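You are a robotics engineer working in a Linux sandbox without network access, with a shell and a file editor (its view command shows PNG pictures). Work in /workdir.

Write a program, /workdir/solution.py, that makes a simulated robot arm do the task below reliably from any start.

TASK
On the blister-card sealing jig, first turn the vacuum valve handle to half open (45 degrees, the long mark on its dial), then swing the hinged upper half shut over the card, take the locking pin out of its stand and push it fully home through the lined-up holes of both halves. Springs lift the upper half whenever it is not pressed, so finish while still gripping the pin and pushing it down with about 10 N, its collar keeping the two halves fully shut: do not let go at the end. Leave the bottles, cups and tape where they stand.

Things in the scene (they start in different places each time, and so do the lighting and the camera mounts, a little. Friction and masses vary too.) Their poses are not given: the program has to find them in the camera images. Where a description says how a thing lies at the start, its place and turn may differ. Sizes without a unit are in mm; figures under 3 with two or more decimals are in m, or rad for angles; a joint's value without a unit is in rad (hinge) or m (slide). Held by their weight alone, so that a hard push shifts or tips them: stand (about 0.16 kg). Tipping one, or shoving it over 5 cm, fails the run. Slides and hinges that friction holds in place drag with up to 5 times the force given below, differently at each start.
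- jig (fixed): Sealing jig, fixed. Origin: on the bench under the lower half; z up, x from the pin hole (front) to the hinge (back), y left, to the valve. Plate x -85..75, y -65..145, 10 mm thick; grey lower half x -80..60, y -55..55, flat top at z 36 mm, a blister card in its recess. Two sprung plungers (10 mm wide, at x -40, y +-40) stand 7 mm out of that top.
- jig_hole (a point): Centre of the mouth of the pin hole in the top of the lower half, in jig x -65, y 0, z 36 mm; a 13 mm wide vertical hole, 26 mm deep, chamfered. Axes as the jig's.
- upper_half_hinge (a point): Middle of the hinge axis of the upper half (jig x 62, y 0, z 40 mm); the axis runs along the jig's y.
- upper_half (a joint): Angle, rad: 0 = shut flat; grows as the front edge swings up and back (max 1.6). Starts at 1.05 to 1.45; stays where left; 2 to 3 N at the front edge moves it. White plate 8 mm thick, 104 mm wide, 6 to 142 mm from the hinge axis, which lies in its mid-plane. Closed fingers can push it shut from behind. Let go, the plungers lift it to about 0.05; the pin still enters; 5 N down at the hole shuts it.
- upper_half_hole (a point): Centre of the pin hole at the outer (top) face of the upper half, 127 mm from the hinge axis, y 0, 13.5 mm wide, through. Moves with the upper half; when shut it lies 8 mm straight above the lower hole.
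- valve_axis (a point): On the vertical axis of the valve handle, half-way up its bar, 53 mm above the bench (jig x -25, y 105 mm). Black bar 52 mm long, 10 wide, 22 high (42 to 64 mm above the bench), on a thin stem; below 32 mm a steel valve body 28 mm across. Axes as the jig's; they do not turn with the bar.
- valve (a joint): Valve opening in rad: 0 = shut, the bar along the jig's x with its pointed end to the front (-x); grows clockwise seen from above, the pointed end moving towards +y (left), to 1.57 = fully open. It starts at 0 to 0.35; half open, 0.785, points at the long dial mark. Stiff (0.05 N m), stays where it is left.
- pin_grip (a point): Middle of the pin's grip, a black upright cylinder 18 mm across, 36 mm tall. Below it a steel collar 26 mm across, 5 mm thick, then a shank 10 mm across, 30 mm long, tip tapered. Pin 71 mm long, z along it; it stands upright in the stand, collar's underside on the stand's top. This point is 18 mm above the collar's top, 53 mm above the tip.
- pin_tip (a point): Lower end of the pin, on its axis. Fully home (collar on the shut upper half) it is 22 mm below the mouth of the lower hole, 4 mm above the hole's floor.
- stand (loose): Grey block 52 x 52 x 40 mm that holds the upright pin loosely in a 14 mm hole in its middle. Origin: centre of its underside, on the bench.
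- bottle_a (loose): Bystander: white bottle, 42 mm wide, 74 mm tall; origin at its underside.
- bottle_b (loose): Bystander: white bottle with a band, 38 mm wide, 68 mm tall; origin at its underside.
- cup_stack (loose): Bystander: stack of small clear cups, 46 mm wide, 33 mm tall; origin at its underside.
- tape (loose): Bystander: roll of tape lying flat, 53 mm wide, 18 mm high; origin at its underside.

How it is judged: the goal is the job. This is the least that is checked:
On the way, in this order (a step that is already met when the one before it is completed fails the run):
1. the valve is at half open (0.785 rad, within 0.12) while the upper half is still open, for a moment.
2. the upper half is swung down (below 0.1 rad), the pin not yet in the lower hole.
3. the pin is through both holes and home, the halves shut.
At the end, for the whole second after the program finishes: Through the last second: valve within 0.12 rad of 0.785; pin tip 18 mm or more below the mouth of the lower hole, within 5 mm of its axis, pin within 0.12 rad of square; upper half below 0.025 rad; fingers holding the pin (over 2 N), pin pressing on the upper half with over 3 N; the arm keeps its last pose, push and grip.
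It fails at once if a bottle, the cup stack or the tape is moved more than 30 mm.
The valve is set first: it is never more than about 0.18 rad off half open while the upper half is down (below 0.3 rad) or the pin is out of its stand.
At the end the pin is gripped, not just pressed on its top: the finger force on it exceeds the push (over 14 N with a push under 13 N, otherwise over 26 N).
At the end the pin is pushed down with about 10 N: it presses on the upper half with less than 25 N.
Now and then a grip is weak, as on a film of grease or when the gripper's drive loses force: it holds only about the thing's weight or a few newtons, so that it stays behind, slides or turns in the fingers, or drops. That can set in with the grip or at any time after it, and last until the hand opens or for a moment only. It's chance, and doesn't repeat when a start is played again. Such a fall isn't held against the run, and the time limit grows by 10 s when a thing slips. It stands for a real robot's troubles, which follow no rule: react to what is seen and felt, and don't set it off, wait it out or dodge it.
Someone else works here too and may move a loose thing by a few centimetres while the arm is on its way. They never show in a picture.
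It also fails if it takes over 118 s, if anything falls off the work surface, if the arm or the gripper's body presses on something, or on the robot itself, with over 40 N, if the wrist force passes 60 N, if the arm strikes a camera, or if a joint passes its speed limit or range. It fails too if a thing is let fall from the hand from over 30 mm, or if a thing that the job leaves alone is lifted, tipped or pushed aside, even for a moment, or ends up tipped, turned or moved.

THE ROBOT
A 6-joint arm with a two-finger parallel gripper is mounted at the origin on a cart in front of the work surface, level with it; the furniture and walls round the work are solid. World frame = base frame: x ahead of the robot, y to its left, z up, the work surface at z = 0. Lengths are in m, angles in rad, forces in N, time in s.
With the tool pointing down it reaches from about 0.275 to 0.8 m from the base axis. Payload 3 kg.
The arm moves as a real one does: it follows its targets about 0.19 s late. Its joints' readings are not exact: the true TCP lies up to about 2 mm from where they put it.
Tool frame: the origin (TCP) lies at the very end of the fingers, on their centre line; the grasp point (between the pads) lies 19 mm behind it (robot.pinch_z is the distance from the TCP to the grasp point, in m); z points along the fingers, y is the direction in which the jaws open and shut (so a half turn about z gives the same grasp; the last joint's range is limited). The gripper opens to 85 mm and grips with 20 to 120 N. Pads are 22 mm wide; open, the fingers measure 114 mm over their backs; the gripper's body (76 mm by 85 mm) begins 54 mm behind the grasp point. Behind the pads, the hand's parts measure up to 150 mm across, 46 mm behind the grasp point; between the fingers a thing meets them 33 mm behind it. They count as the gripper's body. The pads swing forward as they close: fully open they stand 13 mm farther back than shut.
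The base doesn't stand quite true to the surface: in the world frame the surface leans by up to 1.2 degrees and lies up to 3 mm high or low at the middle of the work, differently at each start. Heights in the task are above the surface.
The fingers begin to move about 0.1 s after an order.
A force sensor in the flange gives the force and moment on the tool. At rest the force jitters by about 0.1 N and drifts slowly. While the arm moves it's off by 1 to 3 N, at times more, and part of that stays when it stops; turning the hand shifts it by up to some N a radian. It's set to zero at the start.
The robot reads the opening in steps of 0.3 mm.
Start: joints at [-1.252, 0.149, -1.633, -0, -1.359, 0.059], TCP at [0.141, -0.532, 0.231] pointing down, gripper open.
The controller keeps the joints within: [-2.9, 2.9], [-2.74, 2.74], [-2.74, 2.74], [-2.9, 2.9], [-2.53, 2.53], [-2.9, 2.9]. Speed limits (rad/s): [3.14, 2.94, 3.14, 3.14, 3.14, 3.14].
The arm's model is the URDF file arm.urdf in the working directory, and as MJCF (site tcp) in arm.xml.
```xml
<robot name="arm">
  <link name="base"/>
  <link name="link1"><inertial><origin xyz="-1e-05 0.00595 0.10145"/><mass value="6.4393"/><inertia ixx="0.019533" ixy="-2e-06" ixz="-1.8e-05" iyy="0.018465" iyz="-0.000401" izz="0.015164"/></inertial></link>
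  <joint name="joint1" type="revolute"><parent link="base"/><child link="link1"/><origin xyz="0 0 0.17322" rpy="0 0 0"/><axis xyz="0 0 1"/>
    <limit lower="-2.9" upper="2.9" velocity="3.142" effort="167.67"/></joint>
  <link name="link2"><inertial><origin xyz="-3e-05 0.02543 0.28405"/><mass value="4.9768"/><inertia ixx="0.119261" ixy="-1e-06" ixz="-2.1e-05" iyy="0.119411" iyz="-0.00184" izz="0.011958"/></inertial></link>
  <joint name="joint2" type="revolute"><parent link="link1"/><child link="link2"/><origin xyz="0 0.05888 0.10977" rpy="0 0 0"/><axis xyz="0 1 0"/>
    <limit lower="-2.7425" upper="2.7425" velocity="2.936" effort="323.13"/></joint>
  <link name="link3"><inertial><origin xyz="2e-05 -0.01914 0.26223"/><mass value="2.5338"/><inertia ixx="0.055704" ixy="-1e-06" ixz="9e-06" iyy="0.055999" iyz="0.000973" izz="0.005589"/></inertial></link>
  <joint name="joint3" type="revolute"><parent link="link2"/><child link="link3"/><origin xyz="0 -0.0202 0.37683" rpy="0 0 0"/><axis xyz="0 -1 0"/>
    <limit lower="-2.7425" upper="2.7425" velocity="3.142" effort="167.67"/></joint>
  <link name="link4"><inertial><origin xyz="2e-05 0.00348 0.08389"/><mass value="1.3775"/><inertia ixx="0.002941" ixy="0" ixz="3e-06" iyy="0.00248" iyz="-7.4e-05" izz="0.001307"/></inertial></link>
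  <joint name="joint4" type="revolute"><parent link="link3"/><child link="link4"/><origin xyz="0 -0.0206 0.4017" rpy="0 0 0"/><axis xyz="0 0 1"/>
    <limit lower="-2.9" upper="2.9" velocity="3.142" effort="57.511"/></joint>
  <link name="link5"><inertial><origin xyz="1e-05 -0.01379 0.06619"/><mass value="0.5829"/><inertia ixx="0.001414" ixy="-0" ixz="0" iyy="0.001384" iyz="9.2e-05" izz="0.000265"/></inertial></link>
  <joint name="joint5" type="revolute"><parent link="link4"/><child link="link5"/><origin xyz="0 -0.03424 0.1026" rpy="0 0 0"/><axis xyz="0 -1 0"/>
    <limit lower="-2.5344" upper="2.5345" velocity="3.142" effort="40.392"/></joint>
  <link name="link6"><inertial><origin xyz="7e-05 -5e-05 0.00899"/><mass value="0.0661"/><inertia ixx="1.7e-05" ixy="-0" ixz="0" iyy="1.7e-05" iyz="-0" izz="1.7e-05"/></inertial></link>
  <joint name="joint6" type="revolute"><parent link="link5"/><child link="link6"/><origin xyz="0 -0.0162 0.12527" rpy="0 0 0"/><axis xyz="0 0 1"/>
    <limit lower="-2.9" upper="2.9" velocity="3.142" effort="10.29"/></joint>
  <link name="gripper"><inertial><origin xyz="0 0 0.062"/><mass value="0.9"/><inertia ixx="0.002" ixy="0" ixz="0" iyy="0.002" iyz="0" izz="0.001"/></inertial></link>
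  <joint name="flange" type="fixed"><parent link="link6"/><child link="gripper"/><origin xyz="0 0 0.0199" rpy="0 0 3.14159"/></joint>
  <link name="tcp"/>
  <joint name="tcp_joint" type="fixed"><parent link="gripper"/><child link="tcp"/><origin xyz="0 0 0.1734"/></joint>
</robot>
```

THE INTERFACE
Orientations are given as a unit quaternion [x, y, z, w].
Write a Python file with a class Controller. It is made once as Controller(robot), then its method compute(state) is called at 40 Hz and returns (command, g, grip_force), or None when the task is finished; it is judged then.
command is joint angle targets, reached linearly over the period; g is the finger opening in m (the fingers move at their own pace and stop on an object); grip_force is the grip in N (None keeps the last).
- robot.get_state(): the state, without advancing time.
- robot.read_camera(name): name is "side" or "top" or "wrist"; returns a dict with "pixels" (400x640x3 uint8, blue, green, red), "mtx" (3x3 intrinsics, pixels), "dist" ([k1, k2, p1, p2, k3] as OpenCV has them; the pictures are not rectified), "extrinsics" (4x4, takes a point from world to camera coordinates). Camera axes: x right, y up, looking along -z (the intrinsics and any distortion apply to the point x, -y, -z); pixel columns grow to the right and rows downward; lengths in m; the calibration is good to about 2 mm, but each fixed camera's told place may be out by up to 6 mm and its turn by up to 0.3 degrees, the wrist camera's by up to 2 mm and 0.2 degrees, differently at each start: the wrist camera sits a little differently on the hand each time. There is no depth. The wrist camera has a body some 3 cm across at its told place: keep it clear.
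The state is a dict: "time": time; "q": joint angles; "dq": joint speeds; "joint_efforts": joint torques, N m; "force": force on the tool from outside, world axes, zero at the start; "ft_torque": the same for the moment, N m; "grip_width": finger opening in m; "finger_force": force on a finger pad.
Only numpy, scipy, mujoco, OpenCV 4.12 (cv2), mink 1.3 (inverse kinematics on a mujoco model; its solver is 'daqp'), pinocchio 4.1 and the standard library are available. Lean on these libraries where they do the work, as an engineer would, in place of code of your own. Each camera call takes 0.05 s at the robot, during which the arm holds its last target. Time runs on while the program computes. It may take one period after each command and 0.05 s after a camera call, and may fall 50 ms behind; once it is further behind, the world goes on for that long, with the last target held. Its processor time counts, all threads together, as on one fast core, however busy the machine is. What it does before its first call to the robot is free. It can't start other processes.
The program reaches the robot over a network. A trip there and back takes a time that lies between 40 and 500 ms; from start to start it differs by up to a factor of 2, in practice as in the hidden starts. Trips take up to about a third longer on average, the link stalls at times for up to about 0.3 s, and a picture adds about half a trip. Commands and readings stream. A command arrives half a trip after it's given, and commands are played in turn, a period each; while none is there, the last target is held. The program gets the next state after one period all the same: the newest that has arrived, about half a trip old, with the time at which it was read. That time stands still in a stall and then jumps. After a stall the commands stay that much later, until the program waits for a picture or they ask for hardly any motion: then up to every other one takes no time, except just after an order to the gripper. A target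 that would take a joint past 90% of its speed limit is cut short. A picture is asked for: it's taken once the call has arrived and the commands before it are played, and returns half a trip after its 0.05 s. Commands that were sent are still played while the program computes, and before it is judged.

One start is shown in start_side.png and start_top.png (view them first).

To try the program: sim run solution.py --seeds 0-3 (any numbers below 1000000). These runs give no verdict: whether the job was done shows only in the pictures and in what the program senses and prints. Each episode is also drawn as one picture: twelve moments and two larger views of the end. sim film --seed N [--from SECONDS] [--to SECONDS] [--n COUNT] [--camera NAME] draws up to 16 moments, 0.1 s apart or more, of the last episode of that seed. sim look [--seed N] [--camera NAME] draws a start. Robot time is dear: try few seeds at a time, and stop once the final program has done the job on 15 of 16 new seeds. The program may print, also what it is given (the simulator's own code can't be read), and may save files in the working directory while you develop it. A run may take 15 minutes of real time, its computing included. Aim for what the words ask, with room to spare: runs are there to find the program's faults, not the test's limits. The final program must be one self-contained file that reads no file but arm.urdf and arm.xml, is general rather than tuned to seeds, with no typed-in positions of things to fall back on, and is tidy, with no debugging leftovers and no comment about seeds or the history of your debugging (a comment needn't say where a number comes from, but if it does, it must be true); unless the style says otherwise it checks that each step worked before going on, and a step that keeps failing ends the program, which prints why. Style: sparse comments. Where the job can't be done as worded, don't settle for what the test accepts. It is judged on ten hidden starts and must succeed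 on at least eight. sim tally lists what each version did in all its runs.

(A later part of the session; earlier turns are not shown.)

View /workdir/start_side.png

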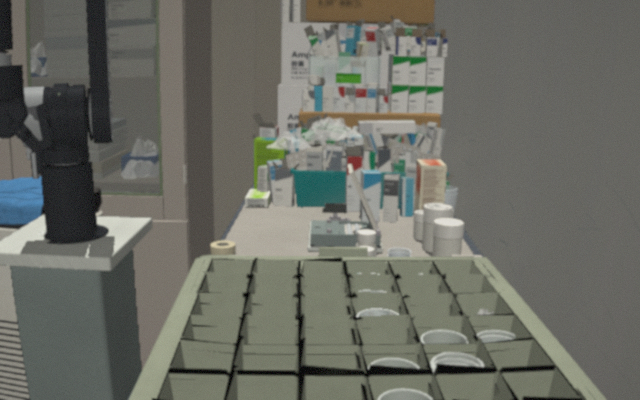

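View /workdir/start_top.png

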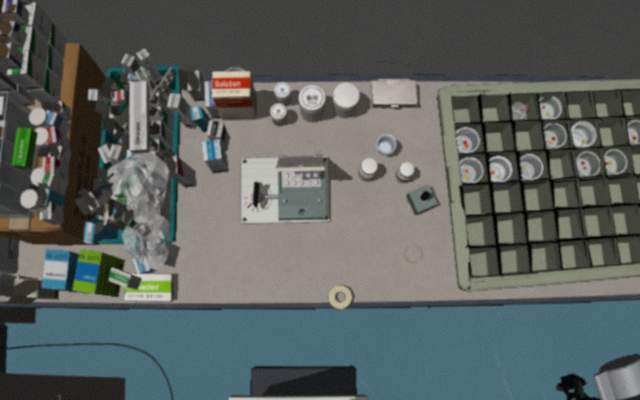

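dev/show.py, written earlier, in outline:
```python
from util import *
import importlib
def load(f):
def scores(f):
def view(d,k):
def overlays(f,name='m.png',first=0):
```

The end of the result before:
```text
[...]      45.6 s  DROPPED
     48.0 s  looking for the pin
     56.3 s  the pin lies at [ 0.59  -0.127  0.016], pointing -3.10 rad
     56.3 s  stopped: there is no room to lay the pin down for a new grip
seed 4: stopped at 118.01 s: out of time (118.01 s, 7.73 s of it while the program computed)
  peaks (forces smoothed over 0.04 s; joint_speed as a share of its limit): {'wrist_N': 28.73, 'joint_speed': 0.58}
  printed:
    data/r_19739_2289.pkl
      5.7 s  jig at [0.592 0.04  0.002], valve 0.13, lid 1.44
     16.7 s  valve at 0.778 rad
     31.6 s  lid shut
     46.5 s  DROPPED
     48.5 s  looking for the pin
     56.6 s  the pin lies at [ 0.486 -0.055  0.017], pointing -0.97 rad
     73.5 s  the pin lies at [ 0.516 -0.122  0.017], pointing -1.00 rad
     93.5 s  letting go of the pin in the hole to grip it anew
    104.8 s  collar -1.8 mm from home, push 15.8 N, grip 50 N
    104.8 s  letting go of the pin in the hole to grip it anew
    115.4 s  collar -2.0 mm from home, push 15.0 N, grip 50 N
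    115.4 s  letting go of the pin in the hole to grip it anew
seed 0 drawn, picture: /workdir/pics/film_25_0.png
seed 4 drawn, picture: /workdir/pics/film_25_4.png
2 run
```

```bash
cd /workdir; python dev/show.py data/r_19739_2289.pkl 7; python - <<E
import sys;sys.path.insert(0,'dev')
from show import *
scores('data/r_19739_2288.pkl');scores('data/r_19739_2289.pkl')
d=load('data/r_19739_2288.pkl');sc=Scene();sc.d.qpos[:]=d['fits'][-1][4]
print([sc.frame(p)[0] for p in POSTS],sc.frame('stand')[0])
sheet([c['pixels'] for c in d['shots'][-3:]],3,'m1.png')
E
python dev/show.py data/r_19739_2289.pkl 96.5 107 12
```

View /workdir/m.png

View /workdir/m1.png

```text
f1:left_pa=0.86 s1:plate=0.95 s1:lid=0.57 s1:bar=1.09 f1:plate=0.70 s2:bar=1.14 f2:bar=0.75 s3:bar=1.09 f3:bar=0.84 s4:lid=0.71 f4:bar=0.89 s5:stand=1.17 f5:stand=0.96 s5:pin_gri=1.11 f5:pin_gri=0.83 s6:stand=1.07 f6:stand=0.99 s6:pin_gri=1.05 f6:pin_gri=0.73 s7:stand=0.54 f7:stand=1.00 s7:pin_gri=0.24 f7:pin_gri=0.24 s7:pin_gri=0.42 f7:pin_gri=0.32 s7:lying_g=0.93 s7:lying_g=0.91 s8:lying_g=0.93 s8:lying_g=1.01 s9:lying_g=0.97 s9:lying_g=0.94 f9:lying_g=0.75
f1:left_pa=0.85 s1:plate=0.85 s1:lid=0.77 s1:bar=1.01 f1:plate=0.82 s2:bar=1.08 f2:bar=0.80 s3:bar=1.07 f3:bar=0.83 s4:lid=0.67 f4:bar=0.82 s5:stand=0.98 f5:stand=0.88 s5:pin_gri=0.83 f5:pin_gri=0.62 s6:stand=1.22 f6:stand=0.99 s6:pin_gri=1.04 f6:pin_gri=0.73 s7:stand=0.68 f7:stand=0.99 s7:pin_gri=0.30 f7:pin_gri=0.18 s7:pin_gri=0.30 f7:pin_gri=0.40 s7:lying_g=0.76 s7:lying_g=0.80 s8:lying_g=0.83 s8:lying_g=0.84 s9:lying_g=0.90 s9:lying_g=0.90 f9:lying_g=0.85 s10:lying_g=0.88 s10:lying_g=0.86 s11:lying_g=0.88 s11:lying_g=0.90 f11:lying_g=0.83 s12:held_gr=0.71 f12:held_gr=0.75 s12:lid=0.38 f12:bar=0.77 s13:lid=0.69 f13:bar=0.80 s13:pin_gri=1.09 f13:pin_gri=0.86 s14:lid=0.68 f14:bar=0.81 s14:pin_gri=1.09 f14:pin_gri=0.86
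[array([ 0.,  0., -5.]), array([ 0.,  0., -5.]), array([ 0.,  0., -5.]), array([ 0.,  0., -5.]), array([ 0.,  0., -5.]), array([ 0.,  0., -5.]), array([ 0.,  0., -5.]), array([ 0.,  0., -5.])] [ 0.  0. -5.]
96.51 [530.1  57.3 106.4] [535.1  53.2 105.7] [0. 0. 0.] [-0.05 -0.3   0.06] 38.0 0.0
96.81 [530.   57.3 106.4] [531.7  53.5 109.2] [-0.9 -0.9  0.2] [-0.06 -0.14  0.04] 38.0 0.0
97.11 [530.   57.3 106.4] [530.9  55.6 107.3] [-0.3 -0.   0.6] [-0.02 -0.15  0.04] 38.0 0.0
97.41 [530.   57.3 106.4] [530.   57.2 106.2] [-0.4 -0.7  0.3] [-0.05 -0.15  0.05] 38.0 0.0
98.23 [529.8  57.2 101.4] [530.   57.3 106.5] [-0.  -1.4  0.7] [-0.07 -0.15  0.06] 38.0 0.0
98.53 [529.1  57.1  83.5] [530.6  57.4 105.4] [-0.6 -1.1  0.4] [-0.05 -0.14  0.04] 38.0 0.0
98.83 [528.4  56.9  63.6] [530.   57.3  90.3] [ 0.5  0.4 -0. ] [-0.01 -0.16  0.04] 38.0 0.0
99.13 [528.1  56.8  55.3] [528.5  57.1  68.2] [ 0.4 -1.1  0.6] [-0.05 -0.15  0.04] 38.0 0.0
99.43 [528.1  56.8  55.1] [528.   57.   56.5] [-0.4 -0.1  0.6] [-0.02 -0.14  0.05] 38.0 0.0
99.73 [528.1  56.8  55.1] [528.2  57.   55.3] [-0.9  0.3  0.6] [ 0.01 -0.13  0.03] 38.0 0.0
100.03 [528.1  56.8  55.1] [528.1  57.   55.1] [-0.6  0.4  0.7] [-0.01 -0.14  0.04] 38.0 0.0
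100.33 [528.1  56.8  55.1] [528.2  57.   55.2] [-0.3  0.5  8. ] [ 0.02 -0.14  0.04] 16.8 49.5
100.63 [528.1  56.8  54.9] [528.2  57.   55.2] [-0.7  0.5  7.8] [ 0.03 -0.14  0.04] 16.8 49.5
100.93 [528.1  56.8  54.8] [528.2  57.   55.2] [-0.7  0.6  7.7] [ 0.02 -0.14  0.04] 16.8 49.5
101.23 [528.1  56.8  54.6] [528.2  57.   55.2] [-0.2  0.5  8. ] [ 0.02 -0.15  0.04] 16.8 49.5
101.53 [528.1  56.8  54.5] [528.2  57.   55.2] [-0.3  0.3  7.9] [ 0.01 -0.14  0.04] 16.8 49.5
101.83 [528.1  56.8  54.3] [528.3  57.   55.2] [-2.3  0.3  8.6] [-0.07  0.13  0.04] 16.8 49.5
102.13 [528.1  56.8  54.2] [528.3  57.   55.2] [-1.9 -0.2  8.7] [-0.05  0.13  0.04] 16.8 49.5
102.43 [528.1  56.8  54. ] [528.3  57.   55.2] [-2.1  0.1  8.4] [-0.05  0.13  0.04] 16.8 49.5
102.73 [528.1  56.8  53.9] [528.3  57.   55.2] [-2.1  0.2  8.8] [-0.04  0.13  0.04] 16.8 49.5
103.03 [528.1  56.8  53.7] [528.3  57.   55.2] [-2.   0.2  8.4] [-0.06  0.13  0.04] 16.8 49.5
103.33 [528.1  56.8  53.6] [528.7  57.1  55. ] [-1.6 -0.1 15. ] [-0.06  0.04  0.05] 16.8 50.1
103.63 [528.1  56.8  53.6] [528.7  57.1  55. ] [-1.4  0.2 16.7] [-0.04  0.01  0.05] 16.8 50.4
103.93 [528.1  56.8  53.6] [528.7  57.1  54.9] [-1.2  0.  16.4] [-0.04 -0.    0.04] 16.8 50.4
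104.23 [528.1  56.8  53.6] [528.7  57.1  54.9] [-1.3  0.3 16.5] [-0.04  0.01  0.05] 16.8 50.4
104.53 [528.1  56.8  53.6] [528.7  57.1  54.9] [-1.2 -0.1 16.2] [-0.04  0.    0.05] 16.8 50.4
104.83 [528.1  56.8  53.6] [528.7  57.1  54.9] [-1.4  0.4 16.3] [-0.04  0.01  0.04] 16.8 50.4
105.13 [528.1  56.8  53.6] [528.7  57.1  54.9] [-1.2  0.1 16.6] [-0.04  0.    0.05] 16.8 50.4
105.43 [528.1  56.8  53.6] [528.7  57.1  54.9] [-1.7 -0.  16.5] [-0.05 -0.01  0.05] 16.8 50.4
105.73 [528.1  56.8  53.6] [528.7  57.1  54.9] [-1.3  0.  16.5] [-0.05 -0.    0.06] 16.8 50.4
106.03 [528.1  56.8  53.6] [528.6  57.1  54.8] [-0.8 -0.1  1.1] [-0.04 -0.12  0.04] 19.2 0.0
106.33 [528.1  56.8  55.9] [528.   57.   53.4] [ 0.1 -0.1  0.8] [-0.02 -0.14  0.03] 38.0 0.0
106.63 [528.1  56.8  68.8] [528.   57.   53.4] [-0.7  0.   0.9] [-0.03 -0.15  0.04] 38.0 0.0
106.93 [528.1  56.8  73.7] [524.1  56.3  60. ] [ 0.6  0.3 -0.6] [-0.01 -0.15  0.03] 38.0 0.0
```

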